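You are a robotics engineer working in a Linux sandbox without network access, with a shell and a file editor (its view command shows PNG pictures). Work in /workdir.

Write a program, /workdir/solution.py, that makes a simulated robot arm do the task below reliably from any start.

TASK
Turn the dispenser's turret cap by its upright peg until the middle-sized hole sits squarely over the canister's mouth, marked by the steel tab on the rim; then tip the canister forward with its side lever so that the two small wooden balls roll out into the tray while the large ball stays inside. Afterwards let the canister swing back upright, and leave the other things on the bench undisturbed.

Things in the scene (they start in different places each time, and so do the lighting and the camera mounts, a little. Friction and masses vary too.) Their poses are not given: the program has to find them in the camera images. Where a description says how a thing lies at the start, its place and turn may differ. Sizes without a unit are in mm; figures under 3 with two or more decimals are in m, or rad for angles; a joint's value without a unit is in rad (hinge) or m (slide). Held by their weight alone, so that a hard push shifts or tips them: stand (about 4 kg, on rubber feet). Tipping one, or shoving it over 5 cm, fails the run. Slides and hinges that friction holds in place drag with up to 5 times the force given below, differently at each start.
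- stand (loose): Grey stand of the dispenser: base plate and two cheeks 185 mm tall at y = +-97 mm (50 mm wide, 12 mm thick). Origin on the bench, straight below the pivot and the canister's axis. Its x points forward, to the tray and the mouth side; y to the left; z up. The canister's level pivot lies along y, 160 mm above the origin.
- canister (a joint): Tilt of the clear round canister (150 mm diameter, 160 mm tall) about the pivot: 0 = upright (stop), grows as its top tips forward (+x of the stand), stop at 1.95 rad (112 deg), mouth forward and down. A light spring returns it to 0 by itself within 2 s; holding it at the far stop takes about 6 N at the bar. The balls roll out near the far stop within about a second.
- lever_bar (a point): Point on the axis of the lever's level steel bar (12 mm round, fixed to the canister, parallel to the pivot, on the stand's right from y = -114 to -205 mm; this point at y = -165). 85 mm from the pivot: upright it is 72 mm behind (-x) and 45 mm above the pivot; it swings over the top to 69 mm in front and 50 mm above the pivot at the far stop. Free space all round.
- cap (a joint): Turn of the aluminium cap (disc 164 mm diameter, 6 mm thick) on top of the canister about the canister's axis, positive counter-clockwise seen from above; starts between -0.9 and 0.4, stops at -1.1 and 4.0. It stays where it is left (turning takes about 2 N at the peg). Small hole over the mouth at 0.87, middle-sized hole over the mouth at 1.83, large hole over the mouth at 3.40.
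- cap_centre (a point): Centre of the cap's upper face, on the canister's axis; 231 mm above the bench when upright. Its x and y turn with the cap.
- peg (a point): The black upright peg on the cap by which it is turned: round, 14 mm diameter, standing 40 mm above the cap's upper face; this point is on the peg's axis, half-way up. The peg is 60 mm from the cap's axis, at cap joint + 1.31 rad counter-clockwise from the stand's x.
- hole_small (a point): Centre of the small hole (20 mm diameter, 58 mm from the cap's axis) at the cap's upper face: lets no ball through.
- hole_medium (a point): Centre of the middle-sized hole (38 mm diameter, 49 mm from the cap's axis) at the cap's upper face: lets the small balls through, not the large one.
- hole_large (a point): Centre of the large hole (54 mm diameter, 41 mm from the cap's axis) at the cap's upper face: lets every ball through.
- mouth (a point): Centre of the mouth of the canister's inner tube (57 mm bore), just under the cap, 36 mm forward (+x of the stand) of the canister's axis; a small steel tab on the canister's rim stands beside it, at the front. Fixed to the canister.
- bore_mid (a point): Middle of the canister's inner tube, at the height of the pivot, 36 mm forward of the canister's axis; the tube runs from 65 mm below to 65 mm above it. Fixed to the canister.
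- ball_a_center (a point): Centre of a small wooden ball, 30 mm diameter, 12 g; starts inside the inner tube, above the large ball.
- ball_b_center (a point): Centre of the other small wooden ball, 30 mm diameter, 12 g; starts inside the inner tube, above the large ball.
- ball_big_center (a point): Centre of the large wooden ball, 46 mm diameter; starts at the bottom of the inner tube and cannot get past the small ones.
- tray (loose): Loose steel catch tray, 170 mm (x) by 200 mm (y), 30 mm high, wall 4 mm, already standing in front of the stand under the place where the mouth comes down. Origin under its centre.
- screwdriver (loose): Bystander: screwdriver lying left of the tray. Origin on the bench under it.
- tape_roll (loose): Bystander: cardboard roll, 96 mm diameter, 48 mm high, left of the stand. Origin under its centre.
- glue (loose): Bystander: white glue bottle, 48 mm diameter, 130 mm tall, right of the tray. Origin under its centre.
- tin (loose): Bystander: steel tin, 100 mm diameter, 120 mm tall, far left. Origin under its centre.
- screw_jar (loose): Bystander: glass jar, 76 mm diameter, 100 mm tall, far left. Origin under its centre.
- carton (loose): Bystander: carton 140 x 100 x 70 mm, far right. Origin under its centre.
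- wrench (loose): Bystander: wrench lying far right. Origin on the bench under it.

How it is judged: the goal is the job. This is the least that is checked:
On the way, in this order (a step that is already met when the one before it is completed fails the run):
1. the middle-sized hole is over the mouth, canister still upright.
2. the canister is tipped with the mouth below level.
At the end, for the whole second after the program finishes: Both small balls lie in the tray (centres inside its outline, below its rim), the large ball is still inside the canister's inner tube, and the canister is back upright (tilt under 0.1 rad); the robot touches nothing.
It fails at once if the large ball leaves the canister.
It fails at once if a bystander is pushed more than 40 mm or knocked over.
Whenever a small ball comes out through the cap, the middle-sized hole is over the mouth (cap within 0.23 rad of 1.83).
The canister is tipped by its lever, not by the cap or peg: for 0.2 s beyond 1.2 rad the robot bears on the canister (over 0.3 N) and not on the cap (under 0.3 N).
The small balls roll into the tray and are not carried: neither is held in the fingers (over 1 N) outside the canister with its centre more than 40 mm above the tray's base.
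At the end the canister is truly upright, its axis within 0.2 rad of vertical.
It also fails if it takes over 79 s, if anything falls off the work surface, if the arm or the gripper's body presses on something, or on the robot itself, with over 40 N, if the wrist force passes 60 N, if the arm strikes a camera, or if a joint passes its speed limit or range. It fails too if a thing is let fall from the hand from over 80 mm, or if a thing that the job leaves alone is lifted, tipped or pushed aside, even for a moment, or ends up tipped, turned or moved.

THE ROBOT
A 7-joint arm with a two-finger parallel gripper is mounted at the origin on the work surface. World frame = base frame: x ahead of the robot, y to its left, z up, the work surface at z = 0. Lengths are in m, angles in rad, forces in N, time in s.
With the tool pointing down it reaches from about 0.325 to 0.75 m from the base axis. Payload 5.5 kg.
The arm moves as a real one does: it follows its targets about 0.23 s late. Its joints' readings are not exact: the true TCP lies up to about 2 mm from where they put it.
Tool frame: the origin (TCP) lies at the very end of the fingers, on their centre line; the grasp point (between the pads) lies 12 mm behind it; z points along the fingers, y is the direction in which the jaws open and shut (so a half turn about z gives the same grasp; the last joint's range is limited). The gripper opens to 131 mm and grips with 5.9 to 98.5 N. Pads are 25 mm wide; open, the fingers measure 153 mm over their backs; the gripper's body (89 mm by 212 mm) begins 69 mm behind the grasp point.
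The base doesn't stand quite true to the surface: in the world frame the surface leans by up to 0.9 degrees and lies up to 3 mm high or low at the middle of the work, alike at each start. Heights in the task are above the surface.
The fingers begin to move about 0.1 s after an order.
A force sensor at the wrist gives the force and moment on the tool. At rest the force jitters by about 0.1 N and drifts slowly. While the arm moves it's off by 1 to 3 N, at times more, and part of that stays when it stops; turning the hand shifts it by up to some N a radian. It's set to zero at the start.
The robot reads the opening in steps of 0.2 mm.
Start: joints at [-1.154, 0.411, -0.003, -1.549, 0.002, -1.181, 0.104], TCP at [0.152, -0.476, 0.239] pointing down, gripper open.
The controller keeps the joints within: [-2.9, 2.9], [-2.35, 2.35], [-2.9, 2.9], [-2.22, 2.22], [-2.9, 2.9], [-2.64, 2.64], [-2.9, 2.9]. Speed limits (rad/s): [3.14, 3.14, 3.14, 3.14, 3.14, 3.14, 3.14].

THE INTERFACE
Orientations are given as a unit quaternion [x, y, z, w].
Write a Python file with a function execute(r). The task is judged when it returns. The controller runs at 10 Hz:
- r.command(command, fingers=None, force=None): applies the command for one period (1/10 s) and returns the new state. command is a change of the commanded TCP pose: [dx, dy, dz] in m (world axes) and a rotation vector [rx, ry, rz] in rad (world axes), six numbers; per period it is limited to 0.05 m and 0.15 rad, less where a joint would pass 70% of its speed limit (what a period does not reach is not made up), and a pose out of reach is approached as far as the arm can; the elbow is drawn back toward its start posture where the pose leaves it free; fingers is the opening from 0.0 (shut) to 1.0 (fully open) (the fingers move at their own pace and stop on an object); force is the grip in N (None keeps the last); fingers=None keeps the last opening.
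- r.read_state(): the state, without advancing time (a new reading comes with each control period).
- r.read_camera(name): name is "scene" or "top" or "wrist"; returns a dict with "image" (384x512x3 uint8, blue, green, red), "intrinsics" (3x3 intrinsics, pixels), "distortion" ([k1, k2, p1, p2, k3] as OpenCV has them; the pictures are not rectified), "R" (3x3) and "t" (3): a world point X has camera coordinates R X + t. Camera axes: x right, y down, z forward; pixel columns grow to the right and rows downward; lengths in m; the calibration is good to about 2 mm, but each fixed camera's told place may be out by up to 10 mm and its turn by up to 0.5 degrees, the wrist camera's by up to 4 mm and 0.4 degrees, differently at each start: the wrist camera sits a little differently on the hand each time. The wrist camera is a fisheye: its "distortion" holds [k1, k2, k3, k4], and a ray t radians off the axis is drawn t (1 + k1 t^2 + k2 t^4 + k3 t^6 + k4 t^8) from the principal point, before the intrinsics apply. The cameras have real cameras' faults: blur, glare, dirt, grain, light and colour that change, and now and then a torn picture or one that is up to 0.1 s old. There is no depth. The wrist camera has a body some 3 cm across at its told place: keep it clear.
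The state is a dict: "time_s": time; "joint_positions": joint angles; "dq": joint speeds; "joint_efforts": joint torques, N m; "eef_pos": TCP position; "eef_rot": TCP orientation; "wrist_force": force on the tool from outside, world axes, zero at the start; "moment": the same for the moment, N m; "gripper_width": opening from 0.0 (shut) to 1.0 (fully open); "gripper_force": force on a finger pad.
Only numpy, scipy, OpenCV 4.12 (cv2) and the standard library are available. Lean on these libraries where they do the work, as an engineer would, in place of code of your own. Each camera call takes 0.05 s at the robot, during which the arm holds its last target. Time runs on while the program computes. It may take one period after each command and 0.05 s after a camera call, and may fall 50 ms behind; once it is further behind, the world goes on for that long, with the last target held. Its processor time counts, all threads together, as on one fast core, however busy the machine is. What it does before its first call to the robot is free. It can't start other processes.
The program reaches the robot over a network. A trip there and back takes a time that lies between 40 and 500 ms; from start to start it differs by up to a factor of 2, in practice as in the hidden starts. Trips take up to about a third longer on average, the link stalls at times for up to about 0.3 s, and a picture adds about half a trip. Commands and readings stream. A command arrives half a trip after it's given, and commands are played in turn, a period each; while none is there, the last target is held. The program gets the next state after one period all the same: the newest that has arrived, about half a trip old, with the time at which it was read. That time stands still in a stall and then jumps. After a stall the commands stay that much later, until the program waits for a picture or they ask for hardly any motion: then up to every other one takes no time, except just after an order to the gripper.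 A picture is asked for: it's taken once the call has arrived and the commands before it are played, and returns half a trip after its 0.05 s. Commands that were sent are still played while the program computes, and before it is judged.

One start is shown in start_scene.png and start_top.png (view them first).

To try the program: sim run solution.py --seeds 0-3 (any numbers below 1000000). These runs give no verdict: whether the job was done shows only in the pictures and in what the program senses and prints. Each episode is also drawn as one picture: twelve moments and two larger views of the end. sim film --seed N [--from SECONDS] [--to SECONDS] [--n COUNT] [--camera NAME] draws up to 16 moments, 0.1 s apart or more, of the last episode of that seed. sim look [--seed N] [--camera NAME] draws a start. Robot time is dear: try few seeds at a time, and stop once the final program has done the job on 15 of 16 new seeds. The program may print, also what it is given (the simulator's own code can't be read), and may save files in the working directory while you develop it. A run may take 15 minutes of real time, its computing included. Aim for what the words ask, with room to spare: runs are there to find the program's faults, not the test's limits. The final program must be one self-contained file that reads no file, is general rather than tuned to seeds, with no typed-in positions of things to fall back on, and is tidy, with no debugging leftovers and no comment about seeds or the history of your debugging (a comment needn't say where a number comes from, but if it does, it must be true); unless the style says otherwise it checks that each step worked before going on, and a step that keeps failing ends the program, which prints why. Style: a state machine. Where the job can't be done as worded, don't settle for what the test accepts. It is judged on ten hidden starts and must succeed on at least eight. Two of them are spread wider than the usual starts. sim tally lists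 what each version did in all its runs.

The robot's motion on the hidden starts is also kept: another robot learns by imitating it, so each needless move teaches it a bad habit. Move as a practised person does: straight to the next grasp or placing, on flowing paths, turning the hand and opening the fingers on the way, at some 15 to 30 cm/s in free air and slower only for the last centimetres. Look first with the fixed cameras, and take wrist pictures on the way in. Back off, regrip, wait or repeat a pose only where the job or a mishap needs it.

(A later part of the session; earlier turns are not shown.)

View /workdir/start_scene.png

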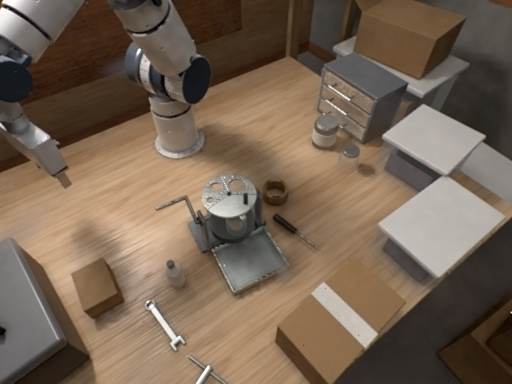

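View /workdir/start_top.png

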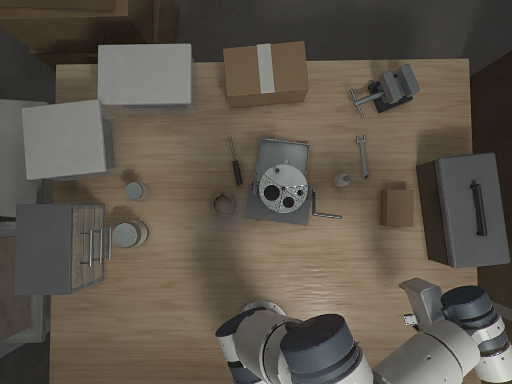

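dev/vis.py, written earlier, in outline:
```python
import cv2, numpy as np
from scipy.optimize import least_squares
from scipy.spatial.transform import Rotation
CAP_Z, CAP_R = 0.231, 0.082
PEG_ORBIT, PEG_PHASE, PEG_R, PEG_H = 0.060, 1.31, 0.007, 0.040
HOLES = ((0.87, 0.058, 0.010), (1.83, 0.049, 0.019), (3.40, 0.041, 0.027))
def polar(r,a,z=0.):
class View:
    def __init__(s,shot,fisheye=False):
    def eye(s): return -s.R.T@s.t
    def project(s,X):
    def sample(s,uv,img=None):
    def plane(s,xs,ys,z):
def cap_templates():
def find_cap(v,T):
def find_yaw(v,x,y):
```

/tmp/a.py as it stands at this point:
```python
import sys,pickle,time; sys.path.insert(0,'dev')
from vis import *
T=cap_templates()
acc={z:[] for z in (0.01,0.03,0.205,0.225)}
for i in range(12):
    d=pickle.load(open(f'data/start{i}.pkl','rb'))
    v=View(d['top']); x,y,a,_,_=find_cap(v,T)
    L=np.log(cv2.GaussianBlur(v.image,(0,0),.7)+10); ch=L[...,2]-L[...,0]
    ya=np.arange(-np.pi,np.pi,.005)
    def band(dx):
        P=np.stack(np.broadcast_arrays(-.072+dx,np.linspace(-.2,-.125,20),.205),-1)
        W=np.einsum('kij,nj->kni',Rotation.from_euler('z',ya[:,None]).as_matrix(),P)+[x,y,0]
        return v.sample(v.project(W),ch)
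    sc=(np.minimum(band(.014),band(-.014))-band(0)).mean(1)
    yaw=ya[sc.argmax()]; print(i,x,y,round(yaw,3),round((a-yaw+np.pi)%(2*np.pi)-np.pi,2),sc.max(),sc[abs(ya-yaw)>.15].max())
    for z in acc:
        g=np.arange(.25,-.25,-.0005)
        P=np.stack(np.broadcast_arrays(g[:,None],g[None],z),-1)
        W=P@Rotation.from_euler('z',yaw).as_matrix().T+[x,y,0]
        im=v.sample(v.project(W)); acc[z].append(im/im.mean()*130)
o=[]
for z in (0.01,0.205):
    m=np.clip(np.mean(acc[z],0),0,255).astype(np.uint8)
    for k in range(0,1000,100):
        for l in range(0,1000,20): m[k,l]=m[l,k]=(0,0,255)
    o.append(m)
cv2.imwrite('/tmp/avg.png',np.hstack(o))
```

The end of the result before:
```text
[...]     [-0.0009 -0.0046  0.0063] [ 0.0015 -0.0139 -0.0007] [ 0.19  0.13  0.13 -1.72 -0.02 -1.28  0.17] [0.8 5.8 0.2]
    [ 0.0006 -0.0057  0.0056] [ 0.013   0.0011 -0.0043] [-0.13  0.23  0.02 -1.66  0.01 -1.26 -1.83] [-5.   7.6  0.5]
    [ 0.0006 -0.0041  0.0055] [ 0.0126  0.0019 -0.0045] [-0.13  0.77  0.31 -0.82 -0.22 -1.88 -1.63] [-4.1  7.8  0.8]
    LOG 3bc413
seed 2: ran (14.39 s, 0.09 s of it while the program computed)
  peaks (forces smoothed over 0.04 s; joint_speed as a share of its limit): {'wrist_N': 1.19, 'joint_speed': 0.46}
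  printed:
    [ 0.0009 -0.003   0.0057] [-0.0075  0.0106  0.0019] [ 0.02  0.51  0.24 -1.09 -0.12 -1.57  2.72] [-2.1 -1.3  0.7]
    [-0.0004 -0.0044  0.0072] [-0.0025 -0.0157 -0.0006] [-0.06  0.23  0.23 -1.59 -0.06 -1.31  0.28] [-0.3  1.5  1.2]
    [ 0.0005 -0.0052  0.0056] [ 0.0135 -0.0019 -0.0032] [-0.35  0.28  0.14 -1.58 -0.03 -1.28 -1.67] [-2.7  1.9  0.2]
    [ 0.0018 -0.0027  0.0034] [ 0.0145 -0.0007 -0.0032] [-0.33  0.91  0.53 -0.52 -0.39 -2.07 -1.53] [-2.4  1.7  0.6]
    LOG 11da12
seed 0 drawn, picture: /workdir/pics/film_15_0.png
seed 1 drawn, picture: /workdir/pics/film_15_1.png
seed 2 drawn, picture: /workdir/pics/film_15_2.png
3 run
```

```bash
cd /workdir; cat > /tmp/a.py <<'E'
import sys,pickle,time; sys.path.insert(0,'dev')
from vis import *
np.set_printoptions(precision=4,suppress=True,linewidth=170)
rows=[];Q=[];P=[]
for i in range(3):
    L=pickle.load(open(f'data/e1_{i}.pkl','rb'))
    W=[e for e in L if e[0]=='cam' and e[1]=='wrist']
    rows.append(np.hstack([W[k][2]['image'] for k in (2,4,6,8)]))
    c=np.array([0.152,-0.476,0.239])
    for k,e in enumerate(L):
        s=e[-1]; Q.append(s['joint_positions']); P.append(s['eef_pos'])
        if e[0]=='cmd': c=c+e[1][:3]
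        if i==1 and k<75: print(e[0],round(s['time_s'],2),c,s['eef_pos']-c,s['wrist_force'].round(1),round(s['gripper_width'],3), (Rotation.from_quat(s['eef_rot']).inv().apply(View(e[2]).eye-s['eef_pos']) if e[0]=='cam' else ''))
cv2.imwrite('/tmp/W.png',np.vstack(rows))
Q=np.array(Q);P=np.array(P)
def fk(Q,d):
    R=Rotation.identity(len(Q)); p=np.zeros((len(Q),3))+[0,0,d[0]]
    for j,(ax,sg,l) in enumerate(zip('zyzyzyz',(1,1,1,-1,1,-1,1),(0,d[1],0,d[2],0,d[3],0))):
        R=R*Rotation.from_euler(ax,sg*Q[:,j:j+1]); p=p+R.apply([0,0,l])
    return p
s=least_squares(lambda d:(fk(Q,d)-P).ravel(),[.3,.4,.4,.3]); print(s.x,np.abs(s.fun).max())
E
python3 /tmp/a.py
```

View /tmp/W.png

```text
cam 0.12 [ 0.152 -0.476  0.239] [-0.0007  0.0038 -0.0061] [-0.  -0.   0.4] 0.999 [-0.4046 -0.4458 -1.0724]
cam 0.28 [ 0.152 -0.476  0.239] [-0.0007  0.0039 -0.0062] [-0.  -0.1  0.4] 0.999 [ 0.0744  0.0056 -0.1827]
cmd 0.51 [ 0.1531 -0.474   0.2397] [-0.0019  0.0018 -0.0068] [-0.2  0.2  0.6] 0.999 
cmd 0.61 [ 0.1564 -0.4682  0.2417] [-0.0051 -0.004  -0.0089] [-0.1  0.   0.2] 0.98 
cmd 0.71 [ 0.1616 -0.4588  0.245 ] [-0.0102 -0.0132 -0.0119] [-0.8 -0.3 -0.6] 0.835 
cmd 0.8 [ 0.1687 -0.4462  0.2493] [-0.0141 -0.0256 -0.0129] [-0.1 -1.4  0.6] 0.674 
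cmd 0.91 [ 0.1775 -0.4305  0.2544] [-0.0192 -0.0354 -0.0137] [-0.6 -0.2  0. ] 0.48 
cmd 0.99 [ 0.1877 -0.4122  0.2603] [-0.0255 -0.0466 -0.016 ] [-0.5 -0.7  0.5] 0.375 
cmd 1.11 [ 0.1994 -0.3914  0.2667] [-0.0291 -0.0536 -0.0172] [-0.9 -0.5  0. ] 0.352 
cmd 1.21 [ 0.2123 -0.3684  0.2734] [-0.0333 -0.0616 -0.0188] [-0.5 -0.5 -0.3] 0.35 
cmd 1.31 [ 0.2262 -0.3435  0.2803] [-0.0369 -0.0687 -0.0198] [-1.  -0.3  1.3] 0.35 
cmd 1.41 [ 0.2411 -0.3169  0.2872] [-0.0399 -0.0749 -0.0203] [-0.2 -0.5  0.2] 0.35 
cmd 1.47 [ 0.2567 -0.289   0.294 ] [-0.0478 -0.0897 -0.0232] [-0.4 -0.1 -0.3] 0.35 
cmd 1.61 [ 0.273  -0.26    0.3005] [-0.045  -0.0842 -0.0201] [-1.4  0.9 -0.4] 0.35 
cmd 1.71 [ 0.2897 -0.2302  0.3067] [-0.0483 -0.0881 -0.0193] [-2.1 -1.2  0. ] 0.35 
cmd 1.81 [ 0.3067 -0.1998  0.3124] [-0.0493 -0.0909 -0.0183] [-1.6  0.1  1.2] 0.35 
cmd 1.91 [ 0.3238 -0.1692  0.3175] [-0.0501 -0.0929 -0.017 ] [-0.8 -0.3  1.2] 0.35 
cmd 2.01 [ 0.341  -0.1385  0.3221] [-0.0506 -0.0942 -0.0154] [-1.4 -0.9  0.1] 0.35 
cmd 2.11 [ 0.358  -0.1082  0.326 ] [-0.0507 -0.0947 -0.0136] [-2.  -0.4  0.4] 0.35 
cmd 2.21 [ 0.3747 -0.0784  0.3293] [-0.0507 -0.0943 -0.012 ] [-0.5  0.2  0.5] 0.35 
cmd 2.31 [ 0.3909 -0.0494  0.3319] [-0.0526 -0.0925 -0.0119] [-1.6 -0.6  0.6] 0.35 
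cmd 2.41 [ 0.4066 -0.0214  0.334 ] [-0.0515 -0.0908 -0.0096] [-1.6 -1.4  0.4] 0.35 
cmd 2.51 [0.4214 0.0051 0.3354] [-0.0495 -0.0883 -0.0052] [-2.2  0.1  1.6] 0.35 
cmd 2.59 [0.4354 0.03   0.3364] [-0.0502 -0.0894 -0.0036] [-2.1 -0.1  0.6] 0.35 
cmd 2.71 [0.4483 0.053  0.337 ] [-0.0452 -0.0802 -0.0016] [-2.1 -1.8  0.9] 0.35 
cmd 2.81 [0.4599 0.0738 0.3372] [-0.0423 -0.0749 -0.0002] [-2.5 -0.8  1.3] 0.35 
cmd 2.91 [0.4702 0.0922 0.3371] [-0.0394 -0.0694  0.0009] [-2.8 -1.1  0.4] 0.35 
cmd 3.01 [0.479  0.1078 0.3369] [-0.0357 -0.0625  0.0018] [-3.3 -0.6  0.5] 0.35 
cmd 3.1 [0.486  0.1205 0.3366] [-0.0322 -0.056   0.0023] [-2.7 -0.9  0.3] 0.35 
cmd 3.21 [0.4913 0.1298 0.3364] [-0.0263 -0.0451  0.0025] [-2.  -0.9 -0.5] 0.35 
cmd 3.31 [0.4945 0.1357 0.3362] [-0.0209 -0.035   0.0024] [-3.  -0.2  0.4] 0.35 
cmd 3.41 [0.4957 0.1377 0.3361] [-0.0149 -0.024   0.0021] [-2.4 -0.8  0.7] 0.35 
cam 3.58 [0.4957 0.1377 0.3361] [-0.0059 -0.0079  0.0014] [-3.  -0.7  0. ] 0.35 [ 0.0823  0.0064 -0.183 ]
cmd 3.68 [0.4957 0.1377 0.3361] [-0.0031 -0.0023  0.0002] [-3.1 -0.5 -0. ] 0.35 
cmd 3.77 [0.4957 0.1377 0.3361] [-0.0019 -0.0002 -0.0002] [-3.  -0.5  0.1] 0.35 
cmd 3.88 [0.4957 0.1377 0.3361] [-0.0009  0.     -0.0002] [-3.2 -0.6  0.3] 0.35 
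cmd 3.98 [0.4957 0.1377 0.3361] [-0.0001 -0.001  -0.0001] [-3.3 -0.8  0.5] 0.35 
cmd 4.08 [0.4957 0.1377 0.3361] [ 0.0003 -0.0014 -0.0001] [-3.3 -0.8  0.5] 0.35 
cmd 4.19 [0.4957 0.1377 0.3361] [ 0.0005 -0.0016 -0.0002] [-3.2 -1.   0.5] 0.35 
cam 4.35 [0.4957 0.1377 0.3361] [ 0.0002 -0.0008 -0.0004] [-3.3 -0.7  0.6] 0.35 [ 0.0745  0.0054 -0.1828]
cmd 4.44 [0.4953 0.1374 0.336 ] [ 0.0005 -0.0003 -0.0003] [-3.3 -0.9  0.4] 0.35 
cmd 4.53 [0.4942 0.1365 0.3355] [0.0015 0.0007 0.0001] [-3.2 -0.8  0.3] 0.35 
cmd 4.62 [0.4924 0.1351 0.3349] [0.003  0.002  0.0006] [-2.9 -0.9  0.5] 0.35 
cmd 4.74 [0.49   0.1332 0.334 ] [0.0047 0.0032 0.0015] [-2.7 -0.8  0.6] 0.35 
cmd 4.85 [0.4871 0.1309 0.333 ] [0.0074 0.0049 0.0023] [-2.1 -0.7  1.2] 0.35 
cmd 4.94 [0.4837 0.1283 0.3317] [0.0091 0.0063 0.001 ] [-2.3 -0.8  0.5] 0.35 
cmd 5.04 [0.4799 0.1253 0.3304] [0.0103 0.0075 0.0008] [-2.5 -0.7  0.8] 0.35 
cmd 5.15 [0.4758 0.122  0.3288] [0.0112 0.0091 0.0014] [-1.7 -1.   0.9] 0.35 
cmd 5.24 [0.4714 0.1186 0.3272] [0.0124 0.0113 0.0021] [-1.4  0.1  0. ] 0.35 
cmd 5.34 [0.4667 0.1149 0.3255] [0.0133 0.0127 0.0025] [-1.5 -0.9  0.5] 0.35 
cmd 5.44 [0.4619 0.1111 0.3238] [0.0141 0.0133 0.0029] [-0.5 -0.3  0.4] 0.35 
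cmd 5.54 [0.457  0.1073 0.322 ] [0.0147 0.0137 0.0032] [ 0.4 -0.2  0.9] 0.35 
cmd 5.64 [0.4521 0.1034 0.3202] [0.0152 0.0139 0.0035] [0.7 0.4 0.3] 0.35 
cmd 5.74 [0.4472 0.0996 0.3184] [0.0154 0.014  0.0037] [0.3 1.1 0.4] 0.35 
cmd 5.84 [0.4424 0.0958 0.3167] [0.0154 0.014  0.0038] [1.  1.1 0.6] 0.35 
cmd 5.93 [0.4377 0.0921 0.315 ] [0.0156 0.014  0.004 ] [1.2 1.5 0.3] 0.35 
cmd 6.04 [0.4333 0.0886 0.3133] [0.0148 0.0134 0.0038] [1.5 1.6 0.9] 0.35 
cmd 6.13 [0.4292 0.0854 0.3118] [0.0146 0.0131 0.0038] [1.9 2.9 0.4] 0.35 
cmd 6.24 [0.4254 0.0824 0.3104] [0.0134 0.0122 0.0035] [1.5 3.6 1. ] 0.35 
cmd 6.34 [0.422  0.0798 0.3092] [0.0124 0.0114 0.0032] [1.1 3.5 0. ] 0.35 
cmd 6.44 [0.4191 0.0775 0.3081] [0.0112 0.0103 0.0028] [2.  4.3 0.6] 0.35 
cmd 6.54 [0.4167 0.0756 0.3073] [0.0099 0.009  0.0024] [1.5 4.9 0.5] 0.35 
cmd 6.64 [0.4149 0.0742 0.3066] [0.0085 0.007  0.0019] [1.3 4.7 0.6] 0.35 
cmd 6.73 [0.4138 0.0733 0.3062] [0.0072 0.0049 0.0014] [1.3 4.2 0.9] 0.35 
cmd 6.84 [0.4135 0.073  0.3061] [0.005  0.0029 0.0006] [ 1.2  5.8 -0.2] 0.35 
cam 7.02 [0.4135 0.073  0.3061] [ 0.0023  0.0008 -0.0003] [1.3 5.5 0.5] 0.35 [ 0.0754  0.0067 -0.183 ]
cmd 7.12 [0.4135 0.073  0.3061] [ 0.0015  0.0002 -0.0007] [0.9 6.  0.6] 0.35 
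cmd 7.22 [0.4135 0.073  0.3061] [ 0.0007  0.     -0.0007] [1.1 5.9 0.4] 0.35 
cmd 7.33 [0.4135 0.073  0.3061] [ 0.0003 -0.0002 -0.0006] [1.1 5.7 0.7] 0.35 
cmd 7.42 [0.4135 0.073  0.3061] [-0.0005 -0.0005 -0.0005] [1.1 5.6 0.6] 0.35 
cmd 7.52 [0.4135 0.073  0.3061] [-0.0014 -0.0008 -0.0005] [0.9 5.8 0.6] 0.35 
cmd 7.62 [0.4135 0.073  0.3061] [-0.0016 -0.0008  0.0002] [0.8 5.8 0.2] 0.35 
cam 7.78 [0.4135 0.073  0.3061] [-0.0005 -0.0005  0.0004] [1.1 5.6 0.7] 0.35 [ 0.074   0.0055 -0.1832]
cmd 7.88 [0.4136 0.0718 0.3059] [-0.0005  0.0008 -0.    ] [1.2 5.7 0.6] 0.35 
cmd 7.98 [0.4138 0.0684 0.3055] [-0.0006  0.0043  0.0002] [1.2 5.7 0.8] 0.35 
[0.3389 0.5802 0.3285 0.5128] 0.099146929289795
```

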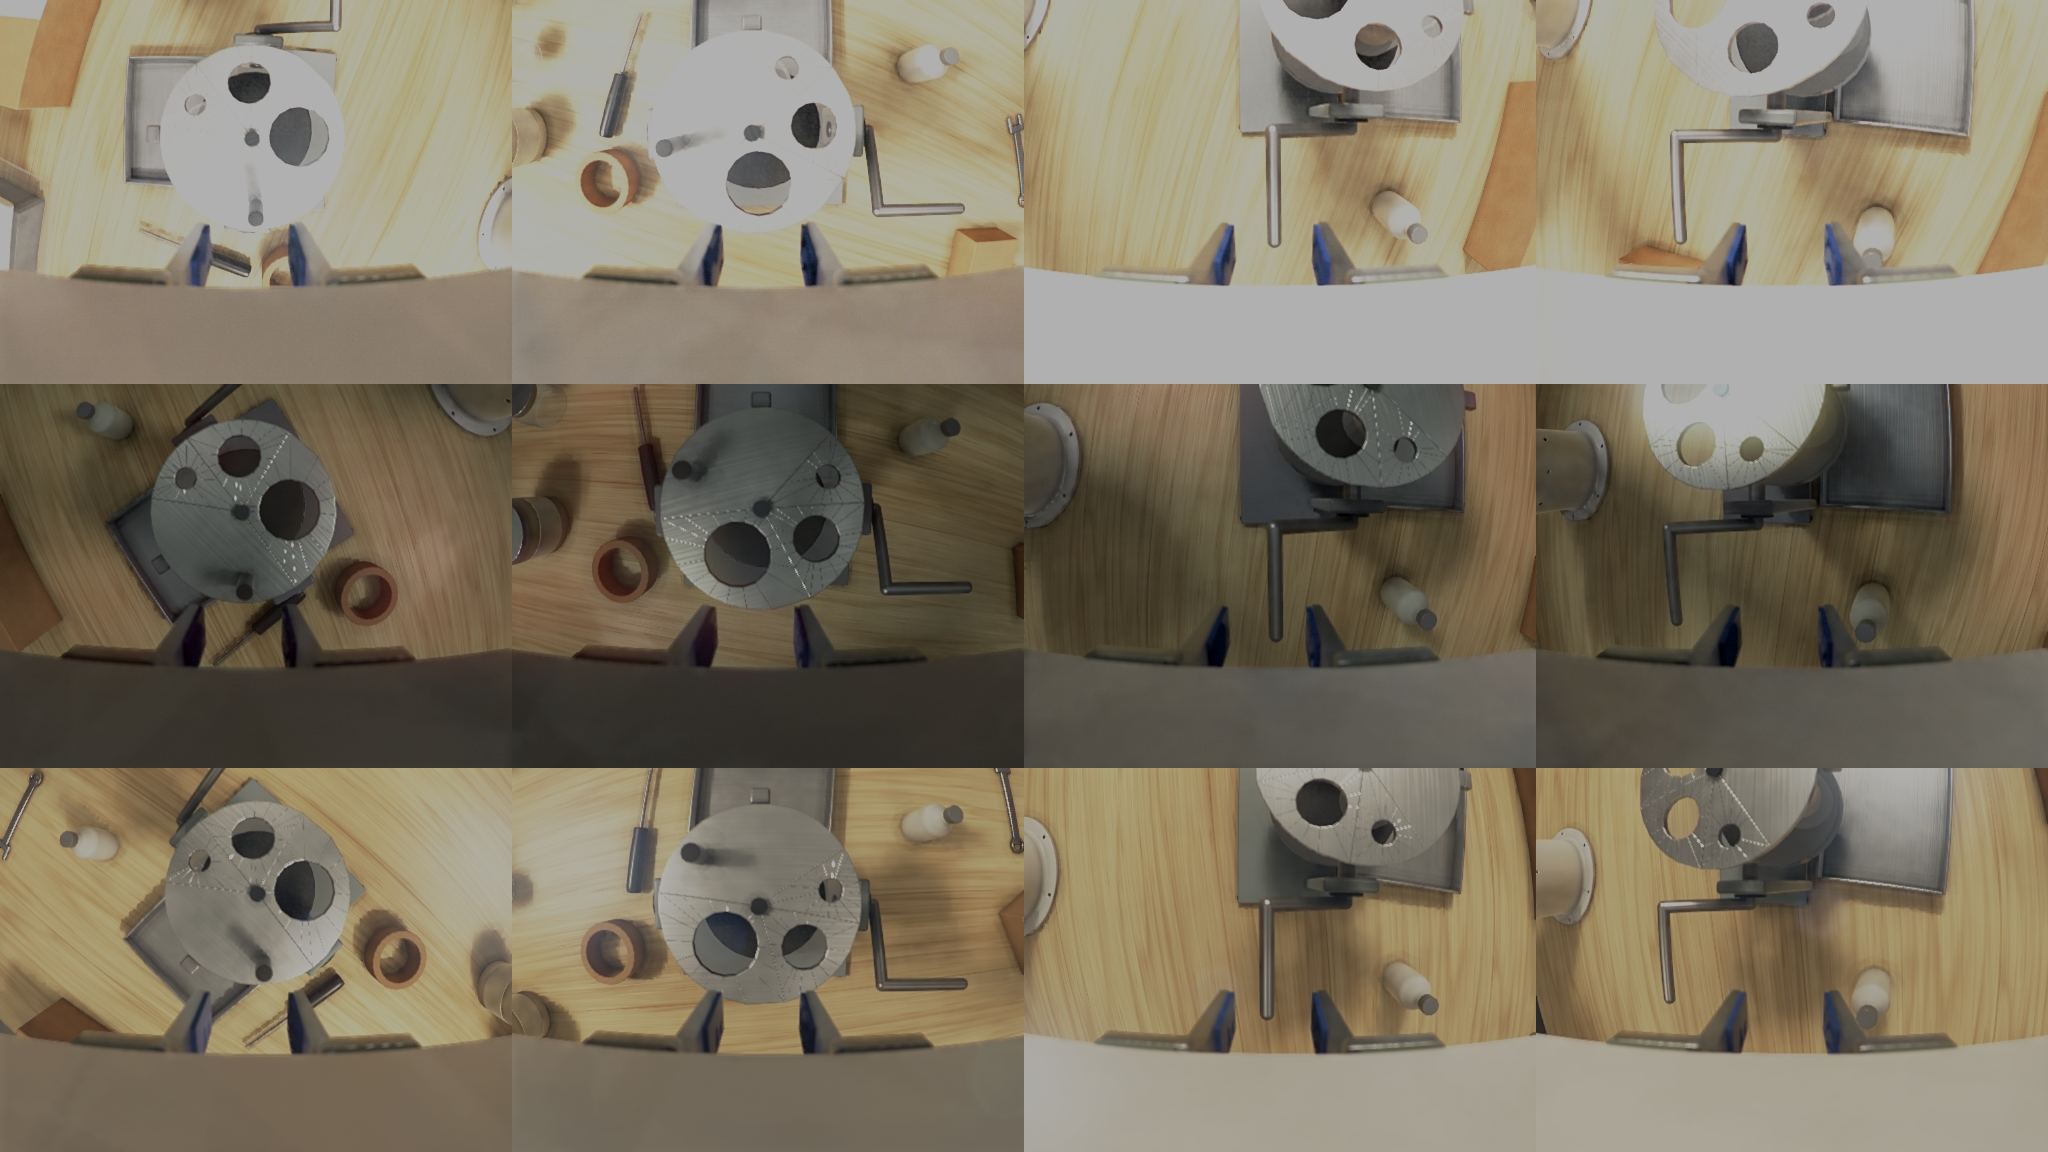

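```bash
cd /workdir; cat > /tmp/a.py <<'E'
import sys,pickle,time,itertools; sys.path.insert(0,'dev')
from vis import *
np.set_printoptions(precision=4,suppress=True,linewidth=170)
Q=[];P=[];O=[]
for i in range(3):
    for e in pickle.load(open(f'data/e1_{i}.pkl','rb')):
        s=e[-1]; Q.append(s['joint_positions']); P.append(s['eef_pos']); O.append(s['eef_rot'])
Q=np.array(Q);P=np.array(P);O=Rotation.from_quat(O)
for sg in itertools.product((1,-1),repeat=5):
    sg=(1,1)+sg; R=Rotation.identity(len(Q)); Rs=[]
    for j,ax in enumerate('zyzyzyz'): R=R*Rotation.from_euler(ax,sg[j]*Q[:,j:j+1]); Rs.append(R)
    D=R.inv()*O; sp=(D*D.mean().inv()).magnitude().max()
    if sp<.05:
        print(sg,sp,D.mean().as_rotvec())
        A=np.concatenate([np.tile(np.eye(3)[None,:,2:],(len(Q),1,1))]+[Rs[k].as_matrix()[:,:,[0,2]] for k in (2,4,6)],2).reshape(-1,7)
        x=np.linalg.lstsq(A,P.ravel(),rcond=None)[0]; print(x,np.abs(A@x-P.ravel()).max())
E
python3 /tmp/a.py
```

```text
(1, 1, 1, -1, 1, -1, 1) 9.715884853238853e-16 [0.     0.     3.1416]
[ 0.513   0.0067  0.5826  0.0855  0.3382 -0.0066  0.6028] 0.09141719466587188
```

```bash
cd /workdir; cat >> /tmp/a.py <<'E'
        A=np.concatenate([np.tile(np.eye(3)[None],(len(Q),1,1))]+[Rs[k].as_matrix() for k in range(7)],2).reshape(-1,24)
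        x=np.linalg.lstsq(A,P.ravel(),rcond=1e-9)[0]; print(x.reshape(-1,3),np.abs(A@x-P.ravel()).max())
E
python3 /tmp/a.py
```

```text
(1, 1, 1, -1, 1, -1, 1) 9.715884853238853e-16 [0.     0.     3.1416]
[ 0.513   0.0067  0.5826  0.0855  0.3382 -0.0066  0.6028] 0.09141719466587188
[[ 0.     -0.      0.1777]
 [ 0.      0.0597  0.1777]
 [-0.      0.0597  0.2181]
 [ 0.     -0.0489  0.2181]
 [-0.     -0.0489  0.1747]
 [ 0.     -0.0371  0.1747]
 [-0.     -0.0371  0.1921]
 [ 0.     -0.      0.1921]] 1.1102230246251565e-15
```

```bash
cd /workdir; cat > solution.py <<'E'
"""Turret dispenser: turn the middle-sized hole over the mouth, then pour by the lever.

The top camera finds the dispenser and the wrist camera refines it on the way in to each
grasp, both by fitting the known edges of the cap and the lever.  The job itself is the
state machine in `Job`: each state checks its result and names the next state.
"""
import cv2
import numpy as np
from scipy.interpolate import BPoly
from scipy.optimize import least_squares
from scipy.spatial.transform import Rotation

cv2.setNumThreads(1)

# The dispenser, in the stand's frame (m, rad).
CAP_Z, CAP_RADIUS, SCREW_RADIUS = 0.231, 0.082, 0.006
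HOLES = ((0.87, 0.058, 0.010),      # cap angle that puts it over the mouth, orbit, radius
         (1.83, 0.049, 0.019),
         (3.40, 0.041, 0.027))
CAP_GOAL = HOLES[1][0]
PEG_ORBIT, PEG_PHASE, PEG_RADIUS, PEG_HEIGHT = 0.060, 1.31, 0.007, 0.040
PIVOT = np.array([0.0, 0.0, 0.160])
BAR_FROM_PIVOT = np.array([-0.072, -0.165, 0.045])
BAR_RADIUS, BAR_INNER_Y, BAR_OUTER_Y = 0.006, -0.114, -0.205
TRAY_X, TRAY_Y = (0.040, 0.210), (-0.100, 0.100)
BALL_RADIUS = 0.015

# The robot.
PERIOD = 0.1
START_TCP = np.array([0.152, -0.476, 0.239])
FULL_OPENING, PAD_WIDTH, GRASP_DEPTH = 0.131, 0.025, 0.012
UP = np.array([0.0, 0.0, 1.0])


def polar(radius, angle, z=0.0):
    return np.stack(np.broadcast_arrays(radius * np.cos(angle), radius * np.sin(angle), z), -1)


def wrap(angle):
    return (angle + np.pi) % (2 * np.pi) - np.pi


def turn(axis, angle):
    return Rotation.from_euler(axis, angle)


def unit(v):
    return v / np.linalg.norm(v, axis=-1, keepdims=True)


class Dispenser:
    """Where the stand is (x, y, z, yaw) and how far its cap is turned."""

    def __init__(self, params):
        self.params = np.array(params, float)
        self.origin = self.params[:3]
        self.yaw, self.cap = self.params[3:]
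        self.rot = turn("z", self.yaw)

    def world(self, points):
        return np.asarray(points) @ self.rot.as_matrix().T + self.origin

    def peg(self, cap, height):
        return self.world(polar(PEG_ORBIT, cap + PEG_PHASE, CAP_Z + height))

    def bar(self, tilt):
        return self.world(PIVOT + turn("y", tilt).apply(BAR_FROM_PIVOT))

    def edges(self, eye):
        """Short world segments along the cap's rim, its holes and the bar's outline."""
        parts = [ring(CAP_Z * UP, CAP_RADIUS, 72)]
        for (angle, orbit, radius), count in zip(HOLES, (14, 26, 32)):
            parts.append(ring(polar(orbit, self.cap - angle, CAP_Z), radius, count))
        bar = PIVOT + BAR_FROM_PIVOT
        sight = self.rot.inv().apply(eye - self.origin) - bar
        side = BAR_RADIUS * unit(np.cross(sight, [0.0, 1.0, 0.0]))
        inner, outer = ([bar[0], y, bar[2]] for y in (BAR_INNER_Y - 0.012, BAR_OUTER_Y + 0.003))
        parts += [line(inner + s, outer + s, 18) for s in (side, -side)]
        return self.world(np.concatenate(parts))


# ---------------------------------------------------------------- vision

def ring(centre, radius, count):
    angles = np.linspace(0, 2 * np.pi, count, endpoint=False)
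    return centre + polar(radius, angles[:, None] + [0.0, 0.02])


def line(start, end, count):
    points = np.linspace(start, end, count)
    return np.stack([points, points + 0.001 * unit(np.subtract(end, start))], 1)


class View:
    """One picture with its calibration."""

    def __init__(self, shot, fisheye=False):
        self.image = np.log(cv2.GaussianBlur(shot["image"].astype(np.float32), (0, 0), 0.7) + 20)
        self.K, self.distortion, self.R, self.t = (
            np.array(shot[key], float) for key in ("intrinsics", "distortion", "R", "t"))
        self.lens = cv2.fisheye.projectPoints if fisheye else cv2.projectPoints

    @property
    def eye(self):
        return -self.R.T @ self.t

    def project(self, points):
        local = points.reshape(1, -1, 3) @ self.R.T + self.t
        pixels = self.lens(local, np.zeros(3), np.zeros(3), self.K, self.distortion)[0]
        return pixels.reshape(points.shape[:-1] + (2,))

    def sample(self, pixels):
        """Log colours at a 2-D array of pixels."""
        return cv2.remap(self.image, pixels.astype(np.float32), None, cv2.INTER_LINEAR,
                         borderMode=cv2.BORDER_REPLICATE)

    def colours(self, points):
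        return self.sample(self.project(points))

    def contains(self, pixels, margin=4):
        size = np.array(self.image.shape[1::-1])
        return np.all((pixels > margin) & (pixels < size - margin), -1)


def edge_strength(view, pixels, normals):
    """Contrast, 0 to 1, across each edge's normal at pixels[edge, k]."""
    step = normals[:, None]
    change = np.linalg.norm(view.sample(pixels + step) - view.sample(pixels - step), axis=-1)
    return change / (change + 0.2)


def fit_edges(view, model, guess, spread, search, visible=None):
    """Fit model(params), a list of short world segments, to the edges in a picture.

    The whole outline is first slid by up to `search` pixels, then each segment is snapped to
    the edge beside it.  `spread` is how far each parameter may be from its guess.  Returns
    the parameters and the share of the segments that lie on an edge.
    """
    params, spread = np.array(guess, float), np.asarray(spread, float)
    segments = model(params)
    keep = view.contains(view.project(segments[:, 0]), 4 + search / 2)
    if visible is not None:
        keep &= visible(segments[:, 0])
    if keep.sum() < 30:
        return params, 0.0

    def outline(p):
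        ends = view.project(model(p)[keep])
        return ends[:, 0], unit(ends[:, 1] - ends[:, 0]) @ [[0, 1], [-1, 0]]

    pixels, normals = outline(params)
    steps = np.arange(-search, search + 0.1, 1.0 if search < 12 else 2.0)
    shifts = np.stack(np.meshgrid(steps, steps), -1).reshape(-1, 2)
    shift = shifts[edge_strength(view, pixels[::2, None] + shifts, normals[::2]).sum(0).argmax()]
    slopes = np.stack([np.sum((outline(params + 0.01 * d)[0] - pixels) * normals, 1) / 0.01
                       for d in np.diag(spread)], 1)
    for reach in (5.0, 3.0, 2.0):
        offsets = np.arange(-reach, reach + 0.1, 0.25)
        probes = (pixels + shift)[:, None] + offsets[:, None] * normals[:, None]
        strength = edge_strength(view, probes, normals)
        best = (strength * (1 - 0.2 * (offsets / reach) ** 2)).argmax(1)
        weight = strength.max(1)
        target = offsets[best] + normals @ shift + slopes @ ((params - guess) / spread)
        design = np.vstack([weight[:, None] * slopes, 0.5 * np.eye(len(params))])
        wanted = np.r_[weight * target, np.zeros(len(params))]
        solved = least_squares(lambda z: design @ z - wanted, (params - guess) / spread,
                               jac=lambda z: design.copy(), loss="soft_l1", f_scale=0.1 * reach,
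                               ftol=1e-3).x
        params, shift = guess + solved * spread, np.zeros(2)
        pixels, normals = outline(params)
    on_edge = (np.abs(slopes @ solved - target) < 1.0) & (weight > 0.2)
    return params, on_edge.mean()


def fit_dispenser(view, guess, spread, search, visible=None):
    params, quality = fit_edges(view, lambda p: Dispenser(p).edges(view.eye), guess.params,
                                spread, search, visible)
    return Dispenser(params), quality


def find_cap(view):
    """Centre and world angle of the cap: its pattern of holes, matched over the arm's reach."""
    cell = 0.004
    xs, ys = np.arange(0.18, 0.88, cell), np.arange(-0.48, 0.48, cell)
    grey = view.colours(np.stack(np.broadcast_arrays(xs[:, None], ys, CAP_Z), -1)).mean(-1)
    grey -= grey.mean()
    half = int(CAP_RADIUS / cell)
    ticks = cell * np.arange(-half, half + 1)
    grid = np.stack(np.broadcast_arrays(ticks[:, None], ticks, 0.0), -1)

    def disc(centre, radius):
        return np.clip((radius - np.linalg.norm(grid - centre, axis=-1)) / cell + 0.5, 0, 1)

    def correlate(image, kernel):
        return cv2.matchTemplate(image, kernel.astype(np.float32), cv2.TM_CCORR)

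    face = disc(0.0, CAP_RADIUS - cell) > 0.5
    variance = correlate(grey ** 2, face) - correlate(grey, face) ** 2 / face.sum()
    contrast = np.sqrt(np.maximum(variance, 0) + face.sum() * 0.03 ** 2)
    angles = np.linspace(-np.pi, np.pi, 48, endpoint=False)
    scores = []
    for angle in angles:
        dark = disc(0.0, SCREW_RADIUS) + disc(polar(PEG_ORBIT, angle + PEG_PHASE), PEG_RADIUS)
        dark += sum(disc(polar(orbit, angle - at), radius) for at, orbit, radius in HOLES)
        pattern = (dark[face].mean() - dark) * face
        scores.append(correlate(grey, pattern / np.linalg.norm(pattern)) / contrast)
    k, i, j = np.unravel_index(np.argmax(scores), np.shape(scores))
    return np.array([xs[i + half], ys[j + half], 0.0]), angles[k]


def warmth(log_colours):
    """High on wood, low on steel and paint, whatever the brightness."""
    return log_colours[..., 2] - log_colours[..., 0]


def find_yaw(view, origin, cap_heading):
    """The stand's yaw: the one that puts the lever's bar on a grey stripe across the bench."""
    yaws = cap_heading - np.arange(-1.3, 0.9, 0.01)
    x, _, z = PIVOT + BAR_FROM_PIVOT

    def stripe(aside):
        local = np.linspace([x + aside, BAR_INNER_Y - 0.012, z], [x + aside, BAR_OUTER_Y, z], 20)
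        turned = local @ turn("z", yaws[:, None]).as_matrix().transpose(0, 2, 1)
        return warmth(view.colours(origin + turned))

    score = (np.minimum(stripe(0.014), stripe(-0.014)) - stripe(0.0)).mean(1)
    return yaws[score.argmax()]


def find_dispenser(view):
    origin, heading = find_cap(view)
    yaw = find_yaw(view, origin, heading)
    guess = Dispenser([*origin, wrap(yaw), heading - yaw])
    return fit_dispenser(view, guess, [0.005, 0.005, 0.003, 0.03, 0.1], 1)


def pad_edges(opening):
    """Outline of the finger pads' faces in the tool frame."""
    x, length = PAD_WIDTH / 2, 0.025
    parts = []
    for y in (opening / 2, -opening / 2):
        parts += [line([-x + 0.002, y, 0], [x - 0.003, y, 0], 12),
                  line([-x, y, -0.002], [-x, y, -0.014], 8),
                  line([x, y + 0.003 * np.sign(y), -0.003], [x, y + 0.003 * np.sign(y), -length], 10)]
    return np.concatenate(parts)
E
cat > dev/t1.py <<'E'
import sys,pickle,time; sys.path.insert(0,'.')
from solution import *
np.set_printoptions(precision=4,suppress=True,linewidth=170)
def draw(shot,view,segs,box=None,k=3):
    im=shot['image']; im=(255*(im/255.)**0.7).astype(np.uint8)
    im=cv2.resize(im,None,fx=k,fy=k,interpolation=cv2.INTER_CUBIC)
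    for u in view.project(segs[:,0]): cv2.circle(im,tuple(int(round(a)) for a in (u+.5)*k-.5),1,(0,0,255),-1)
    return im if box is None else im[box[0]*k:box[1]*k,box[2]*k:box[3]*k]
if __name__=='__main__':
  L=[];P=[]
  for i in range(12):
    d=pickle.load(open(f'data/start{i}.pkl','rb'))
    t=time.process_time(); D,q=find_dispenser(View(d['top'])); t=time.process_time()-t
    D2,q2=find_dispenser(View(d['top2']))
    s=d['state']; R=Rotation.from_quat(s['eef_rot']); v=View(d['wrist'],True)
    e=pad_edges(s['gripper_width']*FULL_OPENING)
    m=lambda p:(e-p)@R.as_matrix().T+s['eef_pos']
    p,qq=fit_edges(v,m,np.zeros(3),[.004]*3,11)
    print(i,D.params,round(q,2),D2.params-D.params,round(t,3),'pads',p*1000,round(qq,2))
    im=draw(d['wrist'],v,m(p),k=4); P.append(np.hstack([im[840:1160,340:620],im[840:1160,1360:1640]]))
  cv2.imwrite('/tmp/W.png',np.vstack([np.hstack(P[k:k+3]) for k in (0,3,6,9)]))
E
python3 dev/t1.py
```

View /tmp/W.png

```text
0 [ 0.5726  0.0483 -0.0052  0.3148  0.3726] 1.0 [-0.      0.      0.0003  0.0007 -0.0002] 0.235 pads [ 2.9023 -1.9977  3.675 ] 0.85
1 [ 0.4714  0.0889 -0.0181  0.1538 -0.2436] 1.0 [ 0.      0.     -0.0001 -0.0001  0.0004] 0.201 pads [2.4024 1.6108 2.5843] 0.95
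2 [ 0.5379  0.0027 -0.0032 -0.1262 -0.4471] 0.95 [-0.     -0.     -0.0007 -0.0011  0.0026] 0.299 pads [ 3.3153 -1.8139  1.4589] 1.0
3 [ 0.5125  0.0224 -0.0109 -0.1621  0.0897] 0.98 [ 0.     -0.0001 -0.0006  0.0002  0.0014] 0.084 pads [ 0.6266 -0.8831  4.3073] 0.87
4 [ 0.5542  0.1228 -0.0212  0.2732 -0.6854] 0.93 [ 0.     -0.     -0.0003  0.0004 -0.0004] 0.111 pads [ 0.1885 -1.1707 -0.0098] 0.73
5 [ 0.5196 -0.0424 -0.0168 -0.0383  0.3894] 1.0 [ 0.      0.      0.0003  0.0005 -0.0005] 0.159 pads [-1.9819 -2.0101  1.214 ] 0.73
6 [ 0.5031  0.0077 -0.0106 -0.1633  0.2833] 0.96 [-0.     -0.0001 -0.0003  0.0107 -0.0119] 0.225 pads [ 1.0562 -2.2184  5.0245] 0.8
7 [ 0.5865  0.0439 -0.0168 -0.3948  0.0631] 0.98 [ 0.      0.     -0.0001  0.0022 -0.002 ] 0.136 pads [ 1.2604 -0.2066  3.4972] 0.73
8 [ 0.5778  0.0567 -0.0089  0.0657 -0.2522] 0.93 [-0.      0.0001 -0.0003  0.0004  0.002 ] 0.134 pads [ 1.435  -0.0126  2.714 ] 0.87
9 [ 0.51    0.0663 -0.0131  0.3937  0.0944] 0.97 [-0.      0.     -0.0014 -0.0002  0.0016] 0.125 pads [ 0.3482 -2.8381  2.7469] 0.82
10 [ 0.5976 -0.0129 -0.0151 -0.3608 -0.3505] 0.92 [-0.0001  0.      0.0006  0.0011 -0.0009] 0.118 pads [3.2412 1.3973 1.1369] 0.73
11 [ 0.5812  0.0374 -0.0204  0.0416  0.0055] 0.82 [-0.      0.      0.0002 -0.0058  0.0062] 0.142 pads [ 3.9962 -2.5754  1.5677] 0.8
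```

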